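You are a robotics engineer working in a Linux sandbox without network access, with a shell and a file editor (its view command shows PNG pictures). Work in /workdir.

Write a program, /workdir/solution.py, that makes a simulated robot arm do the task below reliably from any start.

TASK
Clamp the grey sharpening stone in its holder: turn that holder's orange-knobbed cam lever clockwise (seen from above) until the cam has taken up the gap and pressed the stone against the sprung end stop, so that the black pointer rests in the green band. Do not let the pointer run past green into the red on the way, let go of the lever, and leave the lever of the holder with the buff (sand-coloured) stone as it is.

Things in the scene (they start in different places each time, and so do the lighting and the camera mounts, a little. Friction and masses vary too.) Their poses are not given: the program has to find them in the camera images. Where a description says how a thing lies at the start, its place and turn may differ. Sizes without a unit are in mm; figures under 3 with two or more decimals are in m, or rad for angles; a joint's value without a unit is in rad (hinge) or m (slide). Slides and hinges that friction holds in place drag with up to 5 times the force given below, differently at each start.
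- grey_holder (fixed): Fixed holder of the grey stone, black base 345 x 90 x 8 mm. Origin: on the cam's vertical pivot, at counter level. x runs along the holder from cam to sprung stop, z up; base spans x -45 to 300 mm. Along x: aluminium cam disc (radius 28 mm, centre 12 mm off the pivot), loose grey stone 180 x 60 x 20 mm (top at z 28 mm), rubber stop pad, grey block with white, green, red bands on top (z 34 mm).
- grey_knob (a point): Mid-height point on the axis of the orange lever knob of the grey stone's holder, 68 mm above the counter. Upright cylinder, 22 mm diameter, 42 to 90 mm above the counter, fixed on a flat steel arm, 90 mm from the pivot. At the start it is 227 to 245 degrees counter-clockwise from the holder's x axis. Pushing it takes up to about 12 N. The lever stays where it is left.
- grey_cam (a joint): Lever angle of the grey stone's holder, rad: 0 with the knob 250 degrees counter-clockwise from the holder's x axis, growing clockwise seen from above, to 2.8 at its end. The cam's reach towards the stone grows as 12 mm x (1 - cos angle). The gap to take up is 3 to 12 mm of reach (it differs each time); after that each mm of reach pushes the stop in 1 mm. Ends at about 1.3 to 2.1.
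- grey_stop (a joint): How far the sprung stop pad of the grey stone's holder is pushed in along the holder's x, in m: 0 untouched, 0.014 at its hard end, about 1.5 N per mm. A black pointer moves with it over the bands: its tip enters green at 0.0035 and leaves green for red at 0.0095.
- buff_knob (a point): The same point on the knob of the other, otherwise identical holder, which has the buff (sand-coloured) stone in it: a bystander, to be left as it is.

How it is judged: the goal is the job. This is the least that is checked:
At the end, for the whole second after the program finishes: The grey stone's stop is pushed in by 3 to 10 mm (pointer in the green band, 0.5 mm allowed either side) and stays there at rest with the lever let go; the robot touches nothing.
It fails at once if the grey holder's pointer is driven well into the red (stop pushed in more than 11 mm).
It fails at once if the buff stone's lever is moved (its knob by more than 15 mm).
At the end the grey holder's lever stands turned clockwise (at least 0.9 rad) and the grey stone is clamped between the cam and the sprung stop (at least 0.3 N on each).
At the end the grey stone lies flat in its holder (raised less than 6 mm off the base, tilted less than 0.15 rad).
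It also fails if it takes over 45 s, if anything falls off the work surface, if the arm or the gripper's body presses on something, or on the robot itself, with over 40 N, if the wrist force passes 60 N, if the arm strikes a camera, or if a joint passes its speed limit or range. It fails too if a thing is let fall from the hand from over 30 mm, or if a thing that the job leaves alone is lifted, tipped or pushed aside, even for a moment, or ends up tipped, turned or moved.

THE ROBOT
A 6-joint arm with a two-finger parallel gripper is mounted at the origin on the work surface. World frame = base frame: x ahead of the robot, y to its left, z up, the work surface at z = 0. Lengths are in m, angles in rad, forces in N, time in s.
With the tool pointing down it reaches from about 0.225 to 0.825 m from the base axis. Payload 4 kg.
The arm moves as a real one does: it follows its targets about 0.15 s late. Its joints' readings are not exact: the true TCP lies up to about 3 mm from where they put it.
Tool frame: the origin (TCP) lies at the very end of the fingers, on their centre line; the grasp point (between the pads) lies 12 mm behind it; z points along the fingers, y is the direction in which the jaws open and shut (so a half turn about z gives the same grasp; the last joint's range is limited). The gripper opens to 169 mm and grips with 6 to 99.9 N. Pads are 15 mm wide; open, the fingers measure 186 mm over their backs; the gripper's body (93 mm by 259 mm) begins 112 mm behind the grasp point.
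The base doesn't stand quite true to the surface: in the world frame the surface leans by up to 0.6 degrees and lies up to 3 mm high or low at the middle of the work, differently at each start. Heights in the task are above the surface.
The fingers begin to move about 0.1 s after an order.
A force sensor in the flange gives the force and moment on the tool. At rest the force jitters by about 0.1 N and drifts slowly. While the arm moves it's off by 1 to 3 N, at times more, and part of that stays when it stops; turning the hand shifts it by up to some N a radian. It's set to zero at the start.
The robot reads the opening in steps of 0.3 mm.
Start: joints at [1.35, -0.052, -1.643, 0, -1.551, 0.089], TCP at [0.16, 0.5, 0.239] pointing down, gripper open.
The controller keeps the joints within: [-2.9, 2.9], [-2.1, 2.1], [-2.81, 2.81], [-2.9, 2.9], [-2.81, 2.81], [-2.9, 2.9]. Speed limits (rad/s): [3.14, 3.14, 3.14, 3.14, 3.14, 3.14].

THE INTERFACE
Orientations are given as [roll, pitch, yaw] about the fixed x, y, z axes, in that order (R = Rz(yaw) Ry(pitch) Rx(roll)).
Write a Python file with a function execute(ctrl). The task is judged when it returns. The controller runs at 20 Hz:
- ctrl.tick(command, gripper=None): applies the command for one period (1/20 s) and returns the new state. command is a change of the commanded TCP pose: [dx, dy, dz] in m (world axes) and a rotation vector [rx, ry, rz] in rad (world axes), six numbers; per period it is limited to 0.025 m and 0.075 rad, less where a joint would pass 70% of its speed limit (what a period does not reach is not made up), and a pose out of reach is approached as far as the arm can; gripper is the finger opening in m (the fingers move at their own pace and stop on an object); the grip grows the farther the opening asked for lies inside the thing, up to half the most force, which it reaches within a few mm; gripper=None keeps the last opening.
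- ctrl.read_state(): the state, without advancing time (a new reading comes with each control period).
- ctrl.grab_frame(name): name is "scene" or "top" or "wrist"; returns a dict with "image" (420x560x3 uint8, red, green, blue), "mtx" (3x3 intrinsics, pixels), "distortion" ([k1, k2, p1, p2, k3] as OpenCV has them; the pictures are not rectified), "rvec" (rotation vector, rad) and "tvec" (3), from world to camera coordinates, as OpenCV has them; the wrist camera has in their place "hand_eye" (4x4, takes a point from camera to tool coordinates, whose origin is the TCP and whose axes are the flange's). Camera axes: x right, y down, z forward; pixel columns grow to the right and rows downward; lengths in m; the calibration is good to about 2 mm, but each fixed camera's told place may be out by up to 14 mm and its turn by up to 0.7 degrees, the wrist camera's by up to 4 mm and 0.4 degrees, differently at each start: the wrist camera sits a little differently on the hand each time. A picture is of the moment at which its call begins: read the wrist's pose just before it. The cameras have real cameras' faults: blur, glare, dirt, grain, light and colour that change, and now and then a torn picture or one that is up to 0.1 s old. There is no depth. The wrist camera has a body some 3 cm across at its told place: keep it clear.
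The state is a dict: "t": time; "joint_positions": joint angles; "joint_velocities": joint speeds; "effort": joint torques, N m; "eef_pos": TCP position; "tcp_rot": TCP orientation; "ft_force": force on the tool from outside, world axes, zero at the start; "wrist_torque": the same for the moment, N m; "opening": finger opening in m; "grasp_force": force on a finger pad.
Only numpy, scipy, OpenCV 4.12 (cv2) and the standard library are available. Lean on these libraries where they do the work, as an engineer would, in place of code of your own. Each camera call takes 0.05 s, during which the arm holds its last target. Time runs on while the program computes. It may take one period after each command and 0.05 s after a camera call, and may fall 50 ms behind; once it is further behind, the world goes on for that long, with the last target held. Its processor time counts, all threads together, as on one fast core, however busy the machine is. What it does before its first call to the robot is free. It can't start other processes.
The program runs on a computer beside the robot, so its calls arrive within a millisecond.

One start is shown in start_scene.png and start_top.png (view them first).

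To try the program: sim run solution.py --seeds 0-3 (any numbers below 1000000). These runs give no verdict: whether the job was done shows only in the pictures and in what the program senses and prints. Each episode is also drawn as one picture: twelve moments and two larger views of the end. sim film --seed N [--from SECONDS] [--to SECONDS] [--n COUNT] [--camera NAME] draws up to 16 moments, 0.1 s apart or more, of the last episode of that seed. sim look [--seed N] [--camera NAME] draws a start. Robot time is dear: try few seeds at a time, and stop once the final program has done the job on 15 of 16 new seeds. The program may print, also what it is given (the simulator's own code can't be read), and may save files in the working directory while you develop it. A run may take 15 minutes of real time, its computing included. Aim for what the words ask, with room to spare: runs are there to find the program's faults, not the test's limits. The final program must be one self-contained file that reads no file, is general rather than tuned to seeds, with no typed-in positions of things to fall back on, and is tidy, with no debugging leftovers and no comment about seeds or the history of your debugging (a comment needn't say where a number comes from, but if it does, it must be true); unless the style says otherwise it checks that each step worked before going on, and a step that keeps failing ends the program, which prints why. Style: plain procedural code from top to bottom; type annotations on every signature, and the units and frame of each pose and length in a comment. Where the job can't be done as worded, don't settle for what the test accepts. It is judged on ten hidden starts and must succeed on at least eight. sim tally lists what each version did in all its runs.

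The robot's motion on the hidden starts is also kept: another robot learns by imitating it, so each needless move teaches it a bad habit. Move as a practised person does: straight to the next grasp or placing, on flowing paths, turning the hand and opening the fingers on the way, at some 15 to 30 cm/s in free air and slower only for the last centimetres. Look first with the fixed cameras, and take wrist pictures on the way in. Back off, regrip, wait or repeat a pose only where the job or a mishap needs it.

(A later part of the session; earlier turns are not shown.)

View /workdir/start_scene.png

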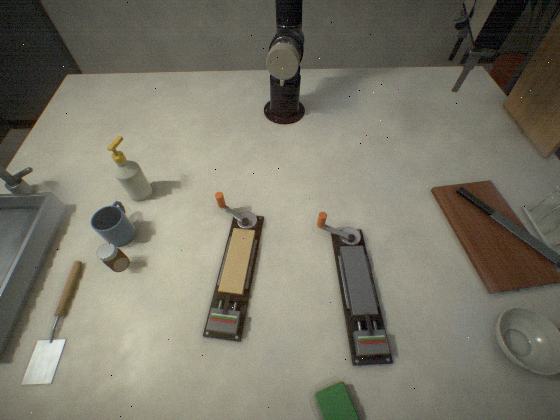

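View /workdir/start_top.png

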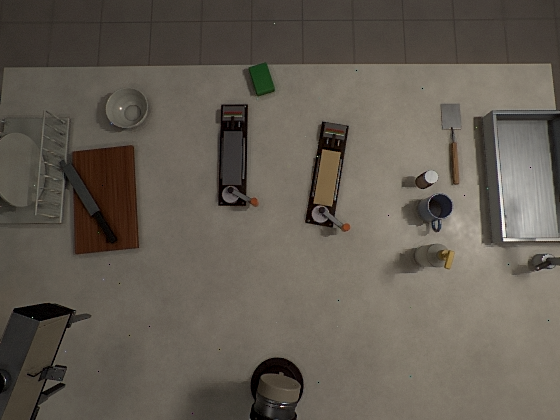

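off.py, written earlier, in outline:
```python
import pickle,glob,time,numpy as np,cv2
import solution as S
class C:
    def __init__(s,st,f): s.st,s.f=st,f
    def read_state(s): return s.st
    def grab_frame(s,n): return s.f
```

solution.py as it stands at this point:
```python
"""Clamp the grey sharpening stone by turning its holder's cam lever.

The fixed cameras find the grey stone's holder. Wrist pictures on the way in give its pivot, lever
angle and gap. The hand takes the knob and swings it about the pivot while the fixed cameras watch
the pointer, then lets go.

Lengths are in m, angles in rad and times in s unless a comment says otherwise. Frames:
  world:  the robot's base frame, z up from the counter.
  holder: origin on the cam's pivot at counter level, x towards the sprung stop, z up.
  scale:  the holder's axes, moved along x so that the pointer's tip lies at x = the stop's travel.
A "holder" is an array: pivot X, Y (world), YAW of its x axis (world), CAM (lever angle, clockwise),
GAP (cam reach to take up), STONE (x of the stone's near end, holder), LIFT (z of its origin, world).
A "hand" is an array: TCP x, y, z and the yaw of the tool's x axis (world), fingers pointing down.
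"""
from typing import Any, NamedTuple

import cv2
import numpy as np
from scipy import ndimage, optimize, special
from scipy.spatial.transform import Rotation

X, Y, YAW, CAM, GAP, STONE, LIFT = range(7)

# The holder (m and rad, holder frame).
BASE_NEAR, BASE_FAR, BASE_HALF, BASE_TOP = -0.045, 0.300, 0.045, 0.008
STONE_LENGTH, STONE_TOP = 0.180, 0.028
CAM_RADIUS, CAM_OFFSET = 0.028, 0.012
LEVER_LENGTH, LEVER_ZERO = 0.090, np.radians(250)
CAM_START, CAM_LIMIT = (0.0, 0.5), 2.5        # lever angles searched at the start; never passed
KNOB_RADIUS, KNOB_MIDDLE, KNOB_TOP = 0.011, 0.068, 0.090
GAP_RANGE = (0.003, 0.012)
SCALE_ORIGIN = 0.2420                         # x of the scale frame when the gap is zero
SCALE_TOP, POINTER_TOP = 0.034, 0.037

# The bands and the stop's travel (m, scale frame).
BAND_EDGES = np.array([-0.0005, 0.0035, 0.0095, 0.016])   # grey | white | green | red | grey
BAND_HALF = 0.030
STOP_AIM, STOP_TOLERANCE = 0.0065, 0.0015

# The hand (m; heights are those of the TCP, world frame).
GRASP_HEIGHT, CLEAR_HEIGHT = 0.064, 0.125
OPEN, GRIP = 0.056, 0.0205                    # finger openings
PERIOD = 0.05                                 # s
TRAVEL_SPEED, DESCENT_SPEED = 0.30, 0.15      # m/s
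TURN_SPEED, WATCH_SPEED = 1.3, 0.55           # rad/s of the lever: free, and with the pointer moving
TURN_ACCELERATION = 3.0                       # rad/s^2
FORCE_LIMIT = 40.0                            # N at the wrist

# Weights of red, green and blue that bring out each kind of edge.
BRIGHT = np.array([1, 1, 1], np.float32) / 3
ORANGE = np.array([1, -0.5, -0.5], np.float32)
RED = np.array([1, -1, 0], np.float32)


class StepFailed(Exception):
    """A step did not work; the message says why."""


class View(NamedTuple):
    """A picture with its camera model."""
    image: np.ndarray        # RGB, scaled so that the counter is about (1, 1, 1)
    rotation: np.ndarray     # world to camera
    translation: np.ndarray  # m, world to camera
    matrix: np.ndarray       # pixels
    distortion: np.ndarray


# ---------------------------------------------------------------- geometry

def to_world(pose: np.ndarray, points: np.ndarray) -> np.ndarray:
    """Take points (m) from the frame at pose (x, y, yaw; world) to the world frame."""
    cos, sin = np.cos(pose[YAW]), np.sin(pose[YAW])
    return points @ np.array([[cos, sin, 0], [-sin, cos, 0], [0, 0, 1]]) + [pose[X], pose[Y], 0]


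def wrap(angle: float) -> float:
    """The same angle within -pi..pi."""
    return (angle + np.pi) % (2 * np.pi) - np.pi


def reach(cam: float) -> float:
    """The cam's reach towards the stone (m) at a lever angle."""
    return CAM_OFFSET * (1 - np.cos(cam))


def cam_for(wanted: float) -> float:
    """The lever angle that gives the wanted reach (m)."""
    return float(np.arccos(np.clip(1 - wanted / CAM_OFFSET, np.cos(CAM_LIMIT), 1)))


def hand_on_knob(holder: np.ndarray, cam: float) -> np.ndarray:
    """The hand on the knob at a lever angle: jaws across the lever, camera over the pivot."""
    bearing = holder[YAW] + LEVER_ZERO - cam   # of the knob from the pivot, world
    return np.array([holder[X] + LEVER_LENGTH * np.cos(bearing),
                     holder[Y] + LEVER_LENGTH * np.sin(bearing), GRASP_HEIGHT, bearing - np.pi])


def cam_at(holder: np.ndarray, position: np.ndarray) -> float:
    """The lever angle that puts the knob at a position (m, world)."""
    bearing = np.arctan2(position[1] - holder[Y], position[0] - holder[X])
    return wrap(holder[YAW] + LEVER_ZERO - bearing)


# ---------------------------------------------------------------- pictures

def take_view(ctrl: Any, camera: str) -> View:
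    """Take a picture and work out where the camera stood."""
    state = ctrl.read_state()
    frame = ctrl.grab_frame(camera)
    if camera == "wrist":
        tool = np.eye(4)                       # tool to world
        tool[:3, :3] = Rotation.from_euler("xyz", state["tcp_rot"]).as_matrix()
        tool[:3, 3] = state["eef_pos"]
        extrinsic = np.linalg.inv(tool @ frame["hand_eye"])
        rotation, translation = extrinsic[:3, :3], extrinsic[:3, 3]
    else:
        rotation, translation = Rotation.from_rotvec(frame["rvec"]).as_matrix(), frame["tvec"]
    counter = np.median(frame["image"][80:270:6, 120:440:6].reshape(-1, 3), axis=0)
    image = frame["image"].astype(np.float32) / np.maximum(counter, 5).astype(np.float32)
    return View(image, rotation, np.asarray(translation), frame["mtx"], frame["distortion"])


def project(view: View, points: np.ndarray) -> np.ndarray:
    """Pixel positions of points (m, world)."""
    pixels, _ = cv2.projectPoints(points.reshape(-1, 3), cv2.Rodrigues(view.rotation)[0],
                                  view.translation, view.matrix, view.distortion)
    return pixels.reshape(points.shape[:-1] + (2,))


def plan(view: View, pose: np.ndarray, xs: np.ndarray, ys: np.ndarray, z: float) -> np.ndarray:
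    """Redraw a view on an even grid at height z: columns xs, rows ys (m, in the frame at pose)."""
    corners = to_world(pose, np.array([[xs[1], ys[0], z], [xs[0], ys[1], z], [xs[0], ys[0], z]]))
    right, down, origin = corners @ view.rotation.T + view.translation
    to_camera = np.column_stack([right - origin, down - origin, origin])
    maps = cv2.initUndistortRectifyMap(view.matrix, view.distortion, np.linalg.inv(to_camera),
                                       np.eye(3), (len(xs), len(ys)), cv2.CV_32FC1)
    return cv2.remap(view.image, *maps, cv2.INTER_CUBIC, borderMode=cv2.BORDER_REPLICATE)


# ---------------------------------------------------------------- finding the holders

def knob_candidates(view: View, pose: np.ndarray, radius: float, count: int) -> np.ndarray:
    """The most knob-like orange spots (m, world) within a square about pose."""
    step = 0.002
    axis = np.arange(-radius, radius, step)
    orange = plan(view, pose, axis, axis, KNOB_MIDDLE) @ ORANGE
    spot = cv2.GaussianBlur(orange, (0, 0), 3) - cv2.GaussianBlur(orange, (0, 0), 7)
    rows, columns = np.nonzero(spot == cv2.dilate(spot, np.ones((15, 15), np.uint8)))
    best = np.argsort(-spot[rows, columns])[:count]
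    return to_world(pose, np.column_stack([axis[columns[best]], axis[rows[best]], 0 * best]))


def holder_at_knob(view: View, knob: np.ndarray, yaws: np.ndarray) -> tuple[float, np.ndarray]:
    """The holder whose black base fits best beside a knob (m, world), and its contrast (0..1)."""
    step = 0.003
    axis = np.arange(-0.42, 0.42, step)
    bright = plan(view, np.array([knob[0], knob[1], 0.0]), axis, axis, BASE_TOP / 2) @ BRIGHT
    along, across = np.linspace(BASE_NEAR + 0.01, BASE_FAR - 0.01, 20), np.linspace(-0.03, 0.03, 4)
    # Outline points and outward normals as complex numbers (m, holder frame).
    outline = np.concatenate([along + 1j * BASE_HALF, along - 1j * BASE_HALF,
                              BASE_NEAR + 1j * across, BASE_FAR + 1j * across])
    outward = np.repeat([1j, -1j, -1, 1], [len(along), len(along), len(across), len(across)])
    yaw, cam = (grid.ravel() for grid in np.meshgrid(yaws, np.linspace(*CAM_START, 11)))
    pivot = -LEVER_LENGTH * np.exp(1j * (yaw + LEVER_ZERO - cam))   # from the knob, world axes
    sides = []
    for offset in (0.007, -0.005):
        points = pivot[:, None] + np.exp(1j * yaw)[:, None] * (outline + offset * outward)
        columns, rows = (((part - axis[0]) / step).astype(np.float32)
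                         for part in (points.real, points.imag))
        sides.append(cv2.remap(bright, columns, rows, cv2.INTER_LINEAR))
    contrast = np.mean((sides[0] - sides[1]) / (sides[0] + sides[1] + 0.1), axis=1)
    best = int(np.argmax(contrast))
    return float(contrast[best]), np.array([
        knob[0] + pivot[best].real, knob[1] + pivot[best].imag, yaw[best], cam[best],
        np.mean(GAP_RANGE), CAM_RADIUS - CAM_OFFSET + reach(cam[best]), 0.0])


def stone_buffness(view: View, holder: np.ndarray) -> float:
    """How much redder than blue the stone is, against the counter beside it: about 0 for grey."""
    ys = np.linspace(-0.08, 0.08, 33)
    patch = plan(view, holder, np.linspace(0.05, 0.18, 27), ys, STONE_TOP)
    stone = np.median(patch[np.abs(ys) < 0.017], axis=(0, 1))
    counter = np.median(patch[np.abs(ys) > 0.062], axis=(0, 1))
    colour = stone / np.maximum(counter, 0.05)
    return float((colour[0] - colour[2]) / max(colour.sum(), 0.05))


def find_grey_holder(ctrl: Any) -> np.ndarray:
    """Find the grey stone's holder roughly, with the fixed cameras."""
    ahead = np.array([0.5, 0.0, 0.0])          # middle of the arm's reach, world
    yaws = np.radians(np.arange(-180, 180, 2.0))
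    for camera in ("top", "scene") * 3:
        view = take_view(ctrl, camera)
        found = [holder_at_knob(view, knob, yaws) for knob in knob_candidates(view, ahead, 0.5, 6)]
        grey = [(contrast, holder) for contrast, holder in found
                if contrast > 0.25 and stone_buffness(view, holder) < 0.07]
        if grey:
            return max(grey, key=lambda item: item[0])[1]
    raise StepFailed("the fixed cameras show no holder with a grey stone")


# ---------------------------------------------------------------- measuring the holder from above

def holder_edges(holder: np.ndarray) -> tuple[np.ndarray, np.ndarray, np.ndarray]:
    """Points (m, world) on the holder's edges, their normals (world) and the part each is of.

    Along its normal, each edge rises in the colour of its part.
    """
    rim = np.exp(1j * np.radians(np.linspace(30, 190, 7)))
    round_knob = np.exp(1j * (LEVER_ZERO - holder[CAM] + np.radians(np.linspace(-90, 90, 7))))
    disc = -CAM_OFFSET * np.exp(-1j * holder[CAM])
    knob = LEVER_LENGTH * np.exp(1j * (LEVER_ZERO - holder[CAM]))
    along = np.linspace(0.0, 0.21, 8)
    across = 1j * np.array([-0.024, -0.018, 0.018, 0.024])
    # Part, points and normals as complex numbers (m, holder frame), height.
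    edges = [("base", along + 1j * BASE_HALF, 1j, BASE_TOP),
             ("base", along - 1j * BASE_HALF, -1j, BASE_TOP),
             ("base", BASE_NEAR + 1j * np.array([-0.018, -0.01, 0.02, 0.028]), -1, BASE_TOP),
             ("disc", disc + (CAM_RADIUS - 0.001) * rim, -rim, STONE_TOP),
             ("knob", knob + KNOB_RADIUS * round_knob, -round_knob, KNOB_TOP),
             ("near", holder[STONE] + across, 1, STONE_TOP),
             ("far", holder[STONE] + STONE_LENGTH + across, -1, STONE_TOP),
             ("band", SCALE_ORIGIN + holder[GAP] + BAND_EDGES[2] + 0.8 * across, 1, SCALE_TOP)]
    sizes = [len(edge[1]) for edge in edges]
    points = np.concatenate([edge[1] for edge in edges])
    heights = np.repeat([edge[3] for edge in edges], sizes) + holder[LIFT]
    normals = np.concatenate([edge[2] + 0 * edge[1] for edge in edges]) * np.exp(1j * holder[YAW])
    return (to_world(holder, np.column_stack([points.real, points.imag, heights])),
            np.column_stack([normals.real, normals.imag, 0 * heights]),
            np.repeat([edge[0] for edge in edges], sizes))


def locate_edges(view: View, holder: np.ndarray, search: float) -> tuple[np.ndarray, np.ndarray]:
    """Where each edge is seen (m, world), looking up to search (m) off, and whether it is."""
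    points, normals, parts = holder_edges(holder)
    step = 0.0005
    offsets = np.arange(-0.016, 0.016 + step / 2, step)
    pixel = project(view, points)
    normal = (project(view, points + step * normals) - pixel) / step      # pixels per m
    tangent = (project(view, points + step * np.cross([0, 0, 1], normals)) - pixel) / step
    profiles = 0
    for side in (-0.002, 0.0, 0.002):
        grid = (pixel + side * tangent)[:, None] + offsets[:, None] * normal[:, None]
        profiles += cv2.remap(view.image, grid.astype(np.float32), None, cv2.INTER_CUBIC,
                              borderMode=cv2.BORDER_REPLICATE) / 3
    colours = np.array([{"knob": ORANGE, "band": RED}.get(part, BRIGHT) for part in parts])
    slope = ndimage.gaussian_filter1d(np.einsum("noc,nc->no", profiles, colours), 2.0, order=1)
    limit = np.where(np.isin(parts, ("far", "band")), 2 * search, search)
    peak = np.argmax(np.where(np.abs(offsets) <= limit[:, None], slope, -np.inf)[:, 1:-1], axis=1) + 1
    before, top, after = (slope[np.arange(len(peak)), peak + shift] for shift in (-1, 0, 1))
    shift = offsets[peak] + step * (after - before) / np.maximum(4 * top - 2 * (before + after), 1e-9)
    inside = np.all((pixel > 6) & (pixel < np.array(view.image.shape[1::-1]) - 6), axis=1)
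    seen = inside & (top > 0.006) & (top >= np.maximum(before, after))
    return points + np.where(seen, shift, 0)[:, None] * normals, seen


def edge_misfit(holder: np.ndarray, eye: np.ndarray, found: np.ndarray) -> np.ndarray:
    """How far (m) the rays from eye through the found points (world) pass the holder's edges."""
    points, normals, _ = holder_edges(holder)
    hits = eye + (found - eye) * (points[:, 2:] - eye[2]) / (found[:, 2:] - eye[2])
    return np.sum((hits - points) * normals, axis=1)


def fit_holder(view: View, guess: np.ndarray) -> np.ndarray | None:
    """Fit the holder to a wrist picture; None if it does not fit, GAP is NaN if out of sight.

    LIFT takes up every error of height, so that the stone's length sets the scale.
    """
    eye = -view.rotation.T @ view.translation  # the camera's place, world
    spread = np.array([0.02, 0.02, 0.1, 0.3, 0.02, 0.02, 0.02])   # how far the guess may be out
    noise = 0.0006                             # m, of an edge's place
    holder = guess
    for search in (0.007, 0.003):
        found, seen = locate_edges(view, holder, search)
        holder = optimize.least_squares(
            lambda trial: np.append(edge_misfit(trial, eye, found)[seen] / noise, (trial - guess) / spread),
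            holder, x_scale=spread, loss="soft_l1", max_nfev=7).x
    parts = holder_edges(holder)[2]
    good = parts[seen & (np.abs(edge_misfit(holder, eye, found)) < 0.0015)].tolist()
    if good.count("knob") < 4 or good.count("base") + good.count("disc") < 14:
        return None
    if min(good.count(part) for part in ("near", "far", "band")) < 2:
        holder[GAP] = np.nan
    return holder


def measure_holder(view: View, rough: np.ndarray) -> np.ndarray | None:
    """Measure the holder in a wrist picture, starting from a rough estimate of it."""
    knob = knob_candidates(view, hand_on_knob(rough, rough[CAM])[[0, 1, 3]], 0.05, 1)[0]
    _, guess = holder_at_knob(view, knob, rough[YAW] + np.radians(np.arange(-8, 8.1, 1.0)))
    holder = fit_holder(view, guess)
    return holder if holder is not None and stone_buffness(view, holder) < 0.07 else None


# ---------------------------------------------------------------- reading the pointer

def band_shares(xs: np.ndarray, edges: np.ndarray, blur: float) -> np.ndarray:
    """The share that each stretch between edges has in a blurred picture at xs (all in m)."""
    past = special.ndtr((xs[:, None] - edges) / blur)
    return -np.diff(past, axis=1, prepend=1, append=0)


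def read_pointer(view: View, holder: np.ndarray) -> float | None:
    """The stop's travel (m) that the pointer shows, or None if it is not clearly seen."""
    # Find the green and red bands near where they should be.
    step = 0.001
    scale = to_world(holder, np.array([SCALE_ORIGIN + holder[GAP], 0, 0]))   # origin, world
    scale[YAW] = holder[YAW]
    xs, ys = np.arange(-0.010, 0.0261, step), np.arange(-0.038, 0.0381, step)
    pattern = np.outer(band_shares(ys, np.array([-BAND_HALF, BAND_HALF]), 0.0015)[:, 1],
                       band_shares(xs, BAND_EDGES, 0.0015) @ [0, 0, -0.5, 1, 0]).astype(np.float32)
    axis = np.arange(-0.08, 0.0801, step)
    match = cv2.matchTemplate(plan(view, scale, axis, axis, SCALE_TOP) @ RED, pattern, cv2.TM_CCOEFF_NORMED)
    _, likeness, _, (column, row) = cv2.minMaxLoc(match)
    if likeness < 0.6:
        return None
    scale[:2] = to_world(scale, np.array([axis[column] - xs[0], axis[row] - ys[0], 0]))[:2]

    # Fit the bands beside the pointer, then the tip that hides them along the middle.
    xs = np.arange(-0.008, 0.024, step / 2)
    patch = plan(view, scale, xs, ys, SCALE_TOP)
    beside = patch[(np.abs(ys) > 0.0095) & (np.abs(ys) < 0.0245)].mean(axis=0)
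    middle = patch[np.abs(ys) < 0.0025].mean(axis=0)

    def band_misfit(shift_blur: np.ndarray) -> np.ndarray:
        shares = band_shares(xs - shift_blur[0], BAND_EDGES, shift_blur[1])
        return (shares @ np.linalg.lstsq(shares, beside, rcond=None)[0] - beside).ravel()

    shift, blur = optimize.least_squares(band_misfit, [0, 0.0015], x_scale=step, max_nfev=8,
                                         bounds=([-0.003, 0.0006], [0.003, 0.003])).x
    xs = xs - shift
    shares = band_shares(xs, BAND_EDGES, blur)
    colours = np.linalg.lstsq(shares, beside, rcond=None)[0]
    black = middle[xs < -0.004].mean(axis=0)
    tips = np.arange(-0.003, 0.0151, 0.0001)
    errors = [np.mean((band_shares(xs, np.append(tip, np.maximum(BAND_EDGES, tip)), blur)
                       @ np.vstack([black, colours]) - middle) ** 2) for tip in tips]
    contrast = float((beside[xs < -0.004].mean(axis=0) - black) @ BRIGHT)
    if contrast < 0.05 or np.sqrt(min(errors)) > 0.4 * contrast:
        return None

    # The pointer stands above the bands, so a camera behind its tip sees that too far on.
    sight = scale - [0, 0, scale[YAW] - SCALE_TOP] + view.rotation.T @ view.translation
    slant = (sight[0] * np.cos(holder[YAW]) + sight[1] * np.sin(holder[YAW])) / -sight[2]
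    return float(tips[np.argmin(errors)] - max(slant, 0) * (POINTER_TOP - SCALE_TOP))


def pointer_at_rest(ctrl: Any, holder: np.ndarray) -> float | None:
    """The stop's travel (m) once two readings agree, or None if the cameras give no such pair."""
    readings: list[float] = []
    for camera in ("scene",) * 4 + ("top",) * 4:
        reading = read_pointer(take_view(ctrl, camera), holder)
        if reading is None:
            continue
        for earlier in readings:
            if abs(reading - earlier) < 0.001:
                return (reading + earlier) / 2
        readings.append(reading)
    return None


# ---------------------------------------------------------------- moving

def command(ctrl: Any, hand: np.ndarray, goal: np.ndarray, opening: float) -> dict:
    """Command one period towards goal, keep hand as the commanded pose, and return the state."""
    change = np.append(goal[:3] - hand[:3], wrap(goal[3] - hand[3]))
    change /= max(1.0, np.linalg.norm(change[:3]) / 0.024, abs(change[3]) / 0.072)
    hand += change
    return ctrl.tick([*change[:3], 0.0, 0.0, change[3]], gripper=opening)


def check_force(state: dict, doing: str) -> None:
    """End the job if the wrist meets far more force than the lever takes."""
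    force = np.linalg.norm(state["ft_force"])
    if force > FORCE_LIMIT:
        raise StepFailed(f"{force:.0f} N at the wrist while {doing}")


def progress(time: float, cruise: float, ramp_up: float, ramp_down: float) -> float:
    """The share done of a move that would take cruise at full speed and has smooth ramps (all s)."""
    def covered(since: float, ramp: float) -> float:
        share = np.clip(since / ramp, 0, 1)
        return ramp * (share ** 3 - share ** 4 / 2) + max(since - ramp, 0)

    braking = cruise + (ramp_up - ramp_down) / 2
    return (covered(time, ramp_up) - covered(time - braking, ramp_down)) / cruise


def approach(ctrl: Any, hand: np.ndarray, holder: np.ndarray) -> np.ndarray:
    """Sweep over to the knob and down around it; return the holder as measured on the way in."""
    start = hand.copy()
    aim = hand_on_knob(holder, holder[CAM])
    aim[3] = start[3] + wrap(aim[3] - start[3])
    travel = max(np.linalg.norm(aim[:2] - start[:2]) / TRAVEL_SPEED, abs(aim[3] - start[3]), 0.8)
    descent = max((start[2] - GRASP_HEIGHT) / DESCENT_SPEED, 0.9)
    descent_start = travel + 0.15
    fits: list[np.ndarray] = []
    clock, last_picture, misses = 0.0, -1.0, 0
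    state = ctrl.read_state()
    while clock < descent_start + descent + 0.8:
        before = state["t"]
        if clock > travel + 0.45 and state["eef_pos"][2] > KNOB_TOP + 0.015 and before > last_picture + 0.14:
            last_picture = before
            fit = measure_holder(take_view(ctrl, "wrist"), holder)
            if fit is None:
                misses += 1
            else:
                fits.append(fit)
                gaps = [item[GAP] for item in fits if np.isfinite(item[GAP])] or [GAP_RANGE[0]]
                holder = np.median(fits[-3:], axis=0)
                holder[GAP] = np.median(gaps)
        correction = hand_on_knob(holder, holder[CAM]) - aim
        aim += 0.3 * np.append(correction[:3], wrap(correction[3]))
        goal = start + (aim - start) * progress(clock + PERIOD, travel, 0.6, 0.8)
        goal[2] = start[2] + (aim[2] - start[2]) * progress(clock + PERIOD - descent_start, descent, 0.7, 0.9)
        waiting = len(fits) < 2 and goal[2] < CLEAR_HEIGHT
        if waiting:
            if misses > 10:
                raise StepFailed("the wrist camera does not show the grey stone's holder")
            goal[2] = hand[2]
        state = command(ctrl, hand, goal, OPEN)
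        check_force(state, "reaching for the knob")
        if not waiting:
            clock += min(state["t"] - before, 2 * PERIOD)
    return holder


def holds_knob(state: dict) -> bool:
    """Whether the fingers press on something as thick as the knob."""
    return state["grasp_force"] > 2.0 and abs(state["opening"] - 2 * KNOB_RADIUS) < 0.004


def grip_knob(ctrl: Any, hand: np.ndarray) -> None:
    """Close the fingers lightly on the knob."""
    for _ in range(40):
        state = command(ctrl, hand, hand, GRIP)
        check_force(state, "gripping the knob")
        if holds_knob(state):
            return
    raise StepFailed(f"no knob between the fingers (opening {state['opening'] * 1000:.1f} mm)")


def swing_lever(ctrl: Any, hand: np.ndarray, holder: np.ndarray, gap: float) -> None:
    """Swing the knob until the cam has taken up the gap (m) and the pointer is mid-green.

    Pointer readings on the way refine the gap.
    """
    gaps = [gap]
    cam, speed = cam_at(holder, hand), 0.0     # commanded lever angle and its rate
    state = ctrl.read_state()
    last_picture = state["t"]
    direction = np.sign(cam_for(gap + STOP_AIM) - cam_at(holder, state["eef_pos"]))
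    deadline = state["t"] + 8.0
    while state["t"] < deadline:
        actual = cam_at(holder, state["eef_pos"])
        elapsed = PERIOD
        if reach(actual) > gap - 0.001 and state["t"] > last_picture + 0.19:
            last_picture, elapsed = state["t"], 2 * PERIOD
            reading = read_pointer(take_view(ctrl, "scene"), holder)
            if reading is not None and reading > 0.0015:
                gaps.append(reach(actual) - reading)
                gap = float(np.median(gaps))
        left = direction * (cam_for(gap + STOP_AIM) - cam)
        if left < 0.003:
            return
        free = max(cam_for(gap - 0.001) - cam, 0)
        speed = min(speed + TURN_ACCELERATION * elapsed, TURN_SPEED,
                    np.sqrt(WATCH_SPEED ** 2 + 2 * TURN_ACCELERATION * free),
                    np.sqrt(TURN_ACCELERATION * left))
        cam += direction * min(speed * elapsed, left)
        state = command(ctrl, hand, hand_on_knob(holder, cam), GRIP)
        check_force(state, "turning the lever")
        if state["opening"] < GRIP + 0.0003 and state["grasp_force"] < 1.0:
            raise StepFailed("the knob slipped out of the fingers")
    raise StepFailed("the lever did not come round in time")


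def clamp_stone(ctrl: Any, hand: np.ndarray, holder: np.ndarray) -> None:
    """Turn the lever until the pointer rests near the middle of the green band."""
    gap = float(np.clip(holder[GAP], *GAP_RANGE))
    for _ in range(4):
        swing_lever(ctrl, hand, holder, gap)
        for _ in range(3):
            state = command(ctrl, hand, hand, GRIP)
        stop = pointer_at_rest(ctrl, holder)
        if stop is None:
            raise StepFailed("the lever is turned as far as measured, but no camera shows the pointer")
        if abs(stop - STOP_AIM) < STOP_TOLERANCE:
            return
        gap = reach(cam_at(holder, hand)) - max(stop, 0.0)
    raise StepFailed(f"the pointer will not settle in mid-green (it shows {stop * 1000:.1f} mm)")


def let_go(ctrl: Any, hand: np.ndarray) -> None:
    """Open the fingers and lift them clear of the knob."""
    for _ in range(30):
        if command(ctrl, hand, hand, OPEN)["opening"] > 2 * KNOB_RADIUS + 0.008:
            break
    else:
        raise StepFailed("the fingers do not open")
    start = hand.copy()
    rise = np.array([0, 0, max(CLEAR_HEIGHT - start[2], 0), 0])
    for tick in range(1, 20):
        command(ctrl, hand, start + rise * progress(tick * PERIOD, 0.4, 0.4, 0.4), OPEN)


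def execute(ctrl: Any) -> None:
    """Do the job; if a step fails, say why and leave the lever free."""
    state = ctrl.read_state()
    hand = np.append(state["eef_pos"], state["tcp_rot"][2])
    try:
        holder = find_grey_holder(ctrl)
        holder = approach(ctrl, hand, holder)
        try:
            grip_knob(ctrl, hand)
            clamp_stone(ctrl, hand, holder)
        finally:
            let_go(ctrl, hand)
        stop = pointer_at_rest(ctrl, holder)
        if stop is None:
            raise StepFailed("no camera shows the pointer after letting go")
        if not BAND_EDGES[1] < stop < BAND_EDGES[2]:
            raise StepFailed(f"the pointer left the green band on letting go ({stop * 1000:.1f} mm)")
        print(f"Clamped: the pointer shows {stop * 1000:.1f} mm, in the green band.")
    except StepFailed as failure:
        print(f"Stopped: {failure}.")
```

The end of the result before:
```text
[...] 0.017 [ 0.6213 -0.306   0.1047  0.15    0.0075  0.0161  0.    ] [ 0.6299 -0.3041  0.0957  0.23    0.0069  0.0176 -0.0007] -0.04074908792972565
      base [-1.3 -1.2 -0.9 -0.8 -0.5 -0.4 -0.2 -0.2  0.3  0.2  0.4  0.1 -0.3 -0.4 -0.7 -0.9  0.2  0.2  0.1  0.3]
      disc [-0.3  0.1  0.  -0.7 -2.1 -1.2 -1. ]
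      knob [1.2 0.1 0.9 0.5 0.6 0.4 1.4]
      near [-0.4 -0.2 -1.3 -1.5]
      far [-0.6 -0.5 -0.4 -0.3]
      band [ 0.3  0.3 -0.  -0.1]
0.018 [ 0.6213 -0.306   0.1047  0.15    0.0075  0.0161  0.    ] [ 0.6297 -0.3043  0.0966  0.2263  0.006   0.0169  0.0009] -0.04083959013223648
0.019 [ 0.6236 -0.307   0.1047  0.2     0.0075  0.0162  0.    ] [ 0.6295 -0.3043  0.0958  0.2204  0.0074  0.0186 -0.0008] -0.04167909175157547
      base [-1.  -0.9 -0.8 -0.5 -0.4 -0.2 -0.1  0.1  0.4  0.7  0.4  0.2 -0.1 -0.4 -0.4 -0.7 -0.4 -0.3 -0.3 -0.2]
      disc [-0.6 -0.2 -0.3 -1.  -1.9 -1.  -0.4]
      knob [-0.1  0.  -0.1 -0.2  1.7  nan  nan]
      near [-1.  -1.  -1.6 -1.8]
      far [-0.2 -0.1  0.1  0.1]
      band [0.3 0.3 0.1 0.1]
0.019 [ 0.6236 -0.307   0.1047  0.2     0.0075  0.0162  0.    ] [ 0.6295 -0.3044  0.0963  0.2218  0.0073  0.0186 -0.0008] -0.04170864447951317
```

```bash
cd /workdir; sed -i 's/loss="soft_l1", max_nfev=7/loss="soft_l1", max_nfev=25, xtol=1e-4/; s/KNOB_MIDDLE, KNOB_TOP = 0.011, 0.068, 0.090/KNOB_SPOT, KNOB_TOP = 0.011, 0.078, 0.090/; s/KNOB_MIDDLE/KNOB_SPOT/' solution.py
cat > off2.py <<'E'
from off import *
for gam in (1,1.6,2.2):
 print('GAMMA',gam)
 for p in sorted(glob.glob('d/s_*')):
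    pose,log=pickle.load(open(p,'rb'))
    v=V(*log[0]);F=[S.holder_at_knob(v,k,yaws) for k in S.knob_candidates(v,np.array([.5,0,0]),.5,6)]
    h=min(F,key=lambda a:np.hypot(*(a[1][:2]-pose[:2])))[1]
    for i in range(2,6):
        t=time.process_time();v=V(*log[i]);k=S.knob_candidates(v,S.hand_on_knob(h,h[3])[[0,1,3]],.05,1)[0];_,g=S.holder_at_knob(v,k,h[2]+np.radians(np.arange(-8,8.1,1.0)));v=v._replace(image=v.image**gam);f=S.fit_holder(v,g);t=time.process_time()-t
        if f is None: print(None);continue
        print(f'{t:.3f}',(g-f)[:2],f,end=' ')
        f[4]=np.nan_to_num(f[4],nan=.008);fo,se=S.locate_edges(v,f,.003);m=S.edge_misfit(f,-v.rotation.T@v.translation,fo)*1e3;P=S.holder_edges(f)[2]
        print(*[f'{q} {np.median(m[se&(P==q)]):.1f}' for q in dict.fromkeys(P)])
E
python3 off2.py 2>/dev/null
```

```text
GAMMA 1
0.024 [ 0.0008 -0.005 ] [ 0.5045  0.1732 -0.1213  0.2909  0.0093  0.0178  0.0031] base -0.2 disc -0.7 knob 0.2 near -0.3 far -0.3 band 0.0
0.021 [ 0.0009 -0.0051] [ 0.5044  0.1733 -0.1223  0.2901  0.009   0.0178  0.0034] base -0.3 disc -0.6 knob 0.4 near -0.2 far -0.2 band 0.0
0.023 [-0.0036 -0.0033] [ 0.5043  0.1732 -0.1235  0.2871  0.0089  0.0176  0.0036] base -0.4 disc -0.7 knob 0.4 near -0.3 far -0.3 band 0.0
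0.024 [-0.0036 -0.0033] [ 0.5043  0.1732 -0.1229  0.2881  0.009   0.0176  0.0036] base -0.4 disc -0.7 knob 0.2 near -0.3 far -0.3 band -0.0
0.021 [-0.0024 -0.0038] [ 0.5499 -0.1589  0.2923  0.3493  0.0046  0.0175  0.0067] base -0.5 disc -0.9 knob 0.4 near -0.4 far -0.3 band -0.0
0.022 [-0.0024 -0.0038] [ 0.5499 -0.1589  0.2916  0.3499  0.0044  0.0174  0.007 ] base -0.5 disc -1.0 knob 0.2 near -0.4 far -0.3 band -0.0
0.022 [-0.0026 -0.0035] [ 0.5501 -0.1592  0.293   0.3529  0.0044  0.0173  0.0066] base -0.6 disc -0.9 knob 0.2 near -0.3 far -0.3 band -0.0
0.023 [-0.0026 -0.0035] [ 0.5501 -0.1592  0.2929  0.3522  0.0044  0.0174  0.0066] base -0.6 disc -1.0 knob 0.2 near -0.3 far -0.3 band 0.0
0.019 [ 0.0011 -0.0021] [ 0.6297 -0.3042  0.0963  0.2303  0.0073  0.0178 -0.0008] base -0.3 disc -0.6 knob 1.1 near -0.8 far -0.5 band 0.0
0.019 [-0.0039 -0.0018] [ 0.6297 -0.3043  0.0968  0.2338  0.007   0.0176 -0.0005] base -0.3 disc -0.6 knob 0.6 near -0.7 far -0.5 band -0.0
0.023 [-0.0034  0.0003] [ 0.6297 -0.3044  0.0967  0.2298  0.0067  0.0175 -0.0001] base -0.2 disc -0.6 knob 0.4 near -0.5 far -0.4 band -0.0
None
GAMMA 1.6
0.023 [ 0.001 -0.005] [ 0.5043  0.1732 -0.1211  0.2979  0.0097  0.018   0.0028] base -0.0 disc -0.5 knob 0.3 near -0.1 far -0.1 band 0.0
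0.026 [ 0.0011 -0.0052] [ 0.5042  0.1734 -0.1223  0.2972  0.0098  0.0181  0.0028] base -0.1 disc -0.4 knob 0.3 near -0.1 far -0.1 band -0.0
0.028 [-0.0034 -0.0031] [ 0.5041  0.1731 -0.1219  0.2975  0.0094  0.0178  0.0033] base -0.2 disc -0.4 knob 0.2 near -0.1 far -0.1 band -0.0
0.027 [-0.0034 -0.0032] [ 0.5041  0.1731 -0.1215  0.2971  0.0095  0.0179  0.0032] base -0.2 disc -0.4 knob 0.2 near -0.1 far -0.1 band -0.0
0.022 [-0.0022 -0.0036] [ 0.5497 -0.1591  0.293   0.3543  0.0056  0.018   0.0054] base -0.1 disc -0.7 knob 0.5 near -0.3 far -0.2 band -0.0
0.023 [-0.0023 -0.0035] [ 0.5498 -0.1592  0.2937  0.3567  0.0052  0.0179  0.0061] base -0.2 disc -0.6 knob 0.5 near -0.2 far -0.1 band -0.0
0.022 [-0.0025 -0.0032] [ 0.55   -0.1595  0.2949  0.3588  0.0053  0.0179  0.0058] base -0.3 disc -0.7 knob 0.2 near -0.2 far -0.2 band -0.0
0.022 [-0.0025 -0.0032] [ 0.55   -0.1595  0.2949  0.3582  0.0053  0.0179  0.0058] base -0.3 disc -0.7 knob 0.3 near -0.2 far -0.2 band 0.0
0.020 [ 0.0013 -0.0014] [ 0.6294 -0.3049  0.1006  0.2544  0.0074  0.0179 -0.0003] base -0.1 disc -0.5 knob 0.6 near -0.2 far -0.1 band -0.0
0.023 [-0.0036 -0.001 ] [ 0.6293 -0.3051  0.1015  0.244   0.0065  0.0175  0.0009] base -0.1 disc -0.6 knob 0.0 near 0.2 far 0.2 band 0.0
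0.024 [-0.003  0.001] [ 0.6294 -0.305   0.1006  0.2508  0.0068  0.0176  0.0004] base 0.0 disc -0.4 knob 0.6 near 0.1 far 0.1 band 0.0
0.022 [-0.0031  0.001 ] [ 0.6294 -0.3051  0.1008  0.262   0.007   0.0177  0.0001] base 0.0 disc -0.4 knob 1.1 near -0.0 far 0.0 band -0.0
GAMMA 2.2
0.026 [ 0.0012 -0.0049] [ 0.5041  0.1731 -0.12    0.3052  0.0099  0.0181  0.0031] base 0.1 disc -0.3 knob -0.0 near 0.2 far 0.2 band -0.0
0.024 [ 0.0013 -0.0051] [ 0.504   0.1733 -0.1217  0.3028  0.0102  0.0182  0.0025] base 0.1 disc -0.2 knob 0.1 near 0.0 far 0.1 band 0.0
0.022 [-0.0032 -0.0031] [ 0.5039  0.173  -0.1212  0.3047  0.0099  0.018   0.0031] base 0.0 disc -0.2 knob 0.2 near 0.1 far 0.1 band -0.0
0.023 [-0.0032 -0.0031] [ 0.5039  0.1731 -0.1208  0.3039  0.01    0.0182  0.003 ] base 0.1 disc -0.2 knob 0.1 near 0.1 far 0.1 band 0.0
0.021 [-0.002  -0.0035] [ 0.5495 -0.1592  0.2932  0.3627  0.0062  0.0184  0.0048] base 0.2 disc -0.4 knob 0.6 near -0.2 far -0.1 band -0.0
0.022 [-0.0021 -0.0034] [ 0.5496 -0.1593  0.2935  0.3653  0.0059  0.0183  0.0053] base 0.1 disc -0.4 knob 0.5 near -0.0 far -0.0 band 0.0
0.020 [-0.0023 -0.0031] [ 0.5498 -0.1596  0.2948  0.3669  0.0059  0.0182  0.0053] base -0.0 disc -0.4 knob 0.4 near -0.1 far -0.0 band 0.0
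0.020 [-0.0023 -0.0031] [ 0.5498 -0.1596  0.2951  0.3682  0.0058  0.0182  0.0054] base -0.0 disc -0.4 knob 0.4 near -0.1 far -0.0 band 0.0
0.020 [ 0.0016 -0.0012] [ 0.6292 -0.3052  0.1018  0.2345  0.0061  0.0173  0.0021] base 0.1 disc -0.2 knob -1.1 near 0.8 far 0.6 band -0.0
0.021 [-0.0033 -0.0009] [ 0.6291 -0.3052  0.1016  0.2466  0.0064  0.0175  0.0016] base 0.1 disc -0.1 knob -0.2 near 0.7 far 0.6 band -0.0
0.021 [-0.0027  0.0009] [ 0.629  -0.3049  0.0996  0.2503  0.0072  0.0179  0.0003] base 0.3 disc 0.0 knob 0.5 near 0.4 far 0.4 band 0.0
0.020 [-0.0028  0.0011] [ 0.6291 -0.3051  0.1009  0.2535  0.0071  0.0179  0.0005] base 0.3 disc -0.0 knob 0.6 near 0.4 far 0.4 band -0.0
```

```bash
cd /workdir; python3 - <<'E'
s=open('solution.py').read()
def rep(a,b):
    global s
    assert s.count(a)==1,a
    s=s.replace(a,b)
rep('''    holder = guess
    for search''','''    view = linear(view)
    holder = guess
    for search''')
rep('''def project(view''','''def linear(view: View) -> View:
    """The view with its gamma undone, so that blur does not shift edges towards their dark side."""
    return view._replace(image=view.image ** 2)


def project(view''')
rep('(top > 0.006)','(top > 0.002)')
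a=s.index('def read_pointer'); b=s.index('    # Fit the bands beside')
s=s[:a]+'''def read_pointer(view: View, holder: np.ndarray) -> float | None:
    """The stop's travel (m) that the pointer shows, or None if it is not clearly seen."""
    scale = find_scale(view, holder)
    if scale is None:
        return None

'''+s[b:]
rep('''    xs = np.arange(-0.008, 0.024, step / 2)
    patch = plan(view, scale''','''    xs, ys = np.arange(-0.008, 0.024, 0.0005), np.arange(-0.024, 0.0241, 0.001)
    patch = plan(linear(view), scale''')
rep('patch[(np.abs(ys) > 0.0095) & (np.abs(ys) < 0.0245)]','patch[np.abs(ys) > 0.0095]')
rep('x_scale=step','x_scale=0.001')
rep('contrast < 0.05','contrast < 0.02')
rep('''    sight = scale - [0, 0, scale[YAW] - SCALE_TOP] + view.rotation.T @ view.translation
''','''    sight = np.append(scale[:2], SCALE_TOP) + view.rotation.T @ view.translation   # m, world
''')
a=s.index('def band_shares'); b=s.index('def read_pointer')
shares=s[a:b]; s=s[:a]+s[b:]
rep('def find_grey_holder',shares+'''def find_scale(view: View, holder: np.ndarray) -> np.ndarray | None:
    """The scale frame's pose (x, y, yaw; world) as this view has it, or None if no bands show."""
    step = 0.001
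    scale = to_world(holder, np.array([SCALE_ORIGIN + holder[GAP], 0, 0]))
    scale[YAW] = holder[YAW]
    xs, ys = np.arange(-0.010, 0.0261, step), np.arange(-0.038, 0.0381, step)
    pattern = np.outer(band_shares(ys, np.array([-BAND_HALF, BAND_HALF]), 0.0015)[:, 1],
                       band_shares(xs, BAND_EDGES, 0.0015) @ [0, 0, -0.5, 1, 0]).astype(np.float32)
    axis = np.arange(-0.08, 0.0801, step)
    redness = plan(view, scale, axis, axis, SCALE_TOP) @ RED
    _, likeness, _, (column, row) = cv2.minMaxLoc(cv2.matchTemplate(redness, pattern, cv2.TM_CCOEFF_NORMED))
    scale[:2] = to_world(scale, np.array([axis[column] - xs[0], axis[row] - ys[0], 0]))[:2]
    return scale if likeness > 0.6 else None


def find_grey_holder''')
rep('''        grey = [(contrast, holder) for contrast, holder in found
                if contrast > 0.25 and stone_buffness(view, holder) < 0.07]
        if grey:
            return max(grey, key=lambda item: item[0])[1]
''','''        for contrast, holder in sorted(found, key=lambda item: -item[0]):
            if contrast > 0.15 and is_grey(view, holder) and find_scale(view, holder) is not None:
                return holder
''')
rep('''def stone_buffness(view: View, holder: np.ndarray) -> float:
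    """How much redder than blue the stone is, against the counter beside it: about 0 for grey."""''','''def is_grey(view: View, holder: np.ndarray) -> bool:
    """Whether the holder's stone is grey: hardly redder than blue, against the counter beside it."""''')
rep('return float((colour[0] - colour[2]) / max(colour.sum(), 0.05))','return bool(colour[0] - colour[2] < 0.04 * colour.sum())')
rep('stone_buffness(view, holder) < 0.07 else','is_grey(view, holder) else')
open('solution.py','w').write(s)
E
cat > devtail.py <<'E'

import pickle as _pk
np.set_printoptions(precision=4,suppress=True,linewidth=170)
_ex=execute
class _P:
    def __init__(s,c): s.c=c;s.frames=[];s.ticks=[];s.ev=[]
    def read_state(s): return s.c.read_state()
    def tick(s,cmd,gripper=None):
        st=s.c.tick(cmd,gripper=gripper);s.ticks.append((list(cmd),gripper,st));return st
    def grab_frame(s,n):
        st=s.c.read_state();f=s.c.grab_frame(n);s.frames.append((n,st,f));return f
def execute(ctrl):
    P=_P(ctrl);G=globals()
    def wrapf(name):
        f=G[name]
        def w(*a):
            r=f(*a);P.ev.append((name,ctrl.read_state()['t'],len(P.frames)-1,None if r is None else np.copy(r)));return r
        G[name]=w
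    for n in('find_grey_holder','measure_holder','approach','grip_knob','read_pointer','swing_lever','let_go'):wrapf(n)
    try:_ex(P)
    finally:
        h=None;fits=[];pt=[]
        for n,t,i,r in P.ev:
            if n=='approach':h=r
            if n=='measure_holder':fits.append('-' if r is None else f'{r[GAP]*1e3:.1f}')
            elif n=='read_pointer':pt.append(f'{reach(cam_at(h,P.frames[i][1]["eef_pos"]))*1e3-h[GAP]*1e3:.1f}>'+('-' if r is None else f'{r*1e3:.1f}'))
        print('holder',h,'gaps',*fits);print('pred>read',*pt)
        print(*[f'{n}@{t:.2f}' for n,t,i,r in P.ev if n not in('measure_holder','read_pointer')])
        k=P.frames[0][2]['tvec'];name=f'r_{abs(k[0]):.4f}_{k[1]:.4f}';print(name)
        _pk.dump((P.frames,P.ticks,P.ev),open(f'/workdir/d/{name}.pkl','wb'))
E
cat solution.py devtail.py > dev.py; sim run dev.py --seeds 0-2
```

```text
seed 0: ran (9.25 s)
  peaks (forces smoothed over 0.04 s; joint_speed as a share of its limit): {'wrist_N': 22.4, 'joint_speed': 0.52}
  printed:
    Clamped: the pointer shows 7.8 mm, in the green band.
    holder [0.5589 0.2348 0.0688 0.1544 0.0077 0.0182 0.0069] gaps 8.0 8.1 7.8 7.5 nan 7.6 7.7 7.4
    pred>read -0.7>-0.0 0.5>0.5 1.7>1.9 3.1>3.0 4.4>4.1 5.6>5.7 6.0>6.8 6.1>7.1 6.7>7.6 6.6>8.0
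    find_grey_holder@0.05 approach@3.85 grip_knob@4.15 swing_lever@6.45 let_go@7.85
    r_0.0302_0.5340
seed 1: ran (13.7 s)
  peaks (forces smoothed over 0.04 s; joint_speed as a share of its limit): {'wrist_N': 9.84, 'joint_speed': 0.45}
  printed:
    Stopped: the pointer will not settle in mid-green (it shows 2.9 mm).
    holder [ 0.6291 -0.3056  0.1007  0.2364  0.0054  0.017   0.0019] gaps 6.5 6.8 5.9 5.4 5.4 5.0 4.8 5.2
    pred>read -0.8>0.8 0.2>0.8 1.4>1.2 2.5>2.5 3.7>3.2 4.9>4.6 5.8>10.0 5.9>5.9 5.9>10.0 5.9>10.0 5.8>10.0 4.5>3.4 3.1>2.6 3.1>2.6 3.1>2.5 3.4>2.7 4.6>3.7 5.8>10.0 6.4>10.1 6.4>10.1 6.4>10.1 6.2>10.0 4.9>4.2 3.5>3.0 3.4>2.9
    find_grey_holder@0.05 approach@5.40 grip_knob@5.75 swing_lever@7.85 swing_lever@8.90 swing_lever@10.00 swing_lever@11.00 let_go@12.40
    r_0.0038_0.5181
seed 2: ran (9.15 s)
  peaks (forces smoothed over 0.04 s; joint_speed as a share of its limit): {'wrist_N': 25.63, 'joint_speed': 0.53}
  printed:
    Clamped: the pointer shows 6.5 mm, in the green band.
    holder [ 0.504   0.1731 -0.121   0.299   0.0095  0.0181  0.0029] gaps 9.5 9.6 9.1 9.6 9.2 9.2 9.8 9.5
    pred>read -0.8>-0.0 0.4>0.5 1.8>2.1 3.1>3.2 4.4>5.4 5.7>6.3 5.7>6.5 6.3>6.5 6.3>6.5
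    find_grey_holder@0.05 approach@3.80 grip_knob@4.15 swing_lever@6.35 let_go@7.75
    r_0.0423_0.5357
seed 0 drawn, picture: /workdir/pics/film_14_0.png
seed 1 drawn, picture: /workdir/pics/film_14_1.png
seed 2 drawn, picture: /workdir/pics/film_14_2.png
3 run
```

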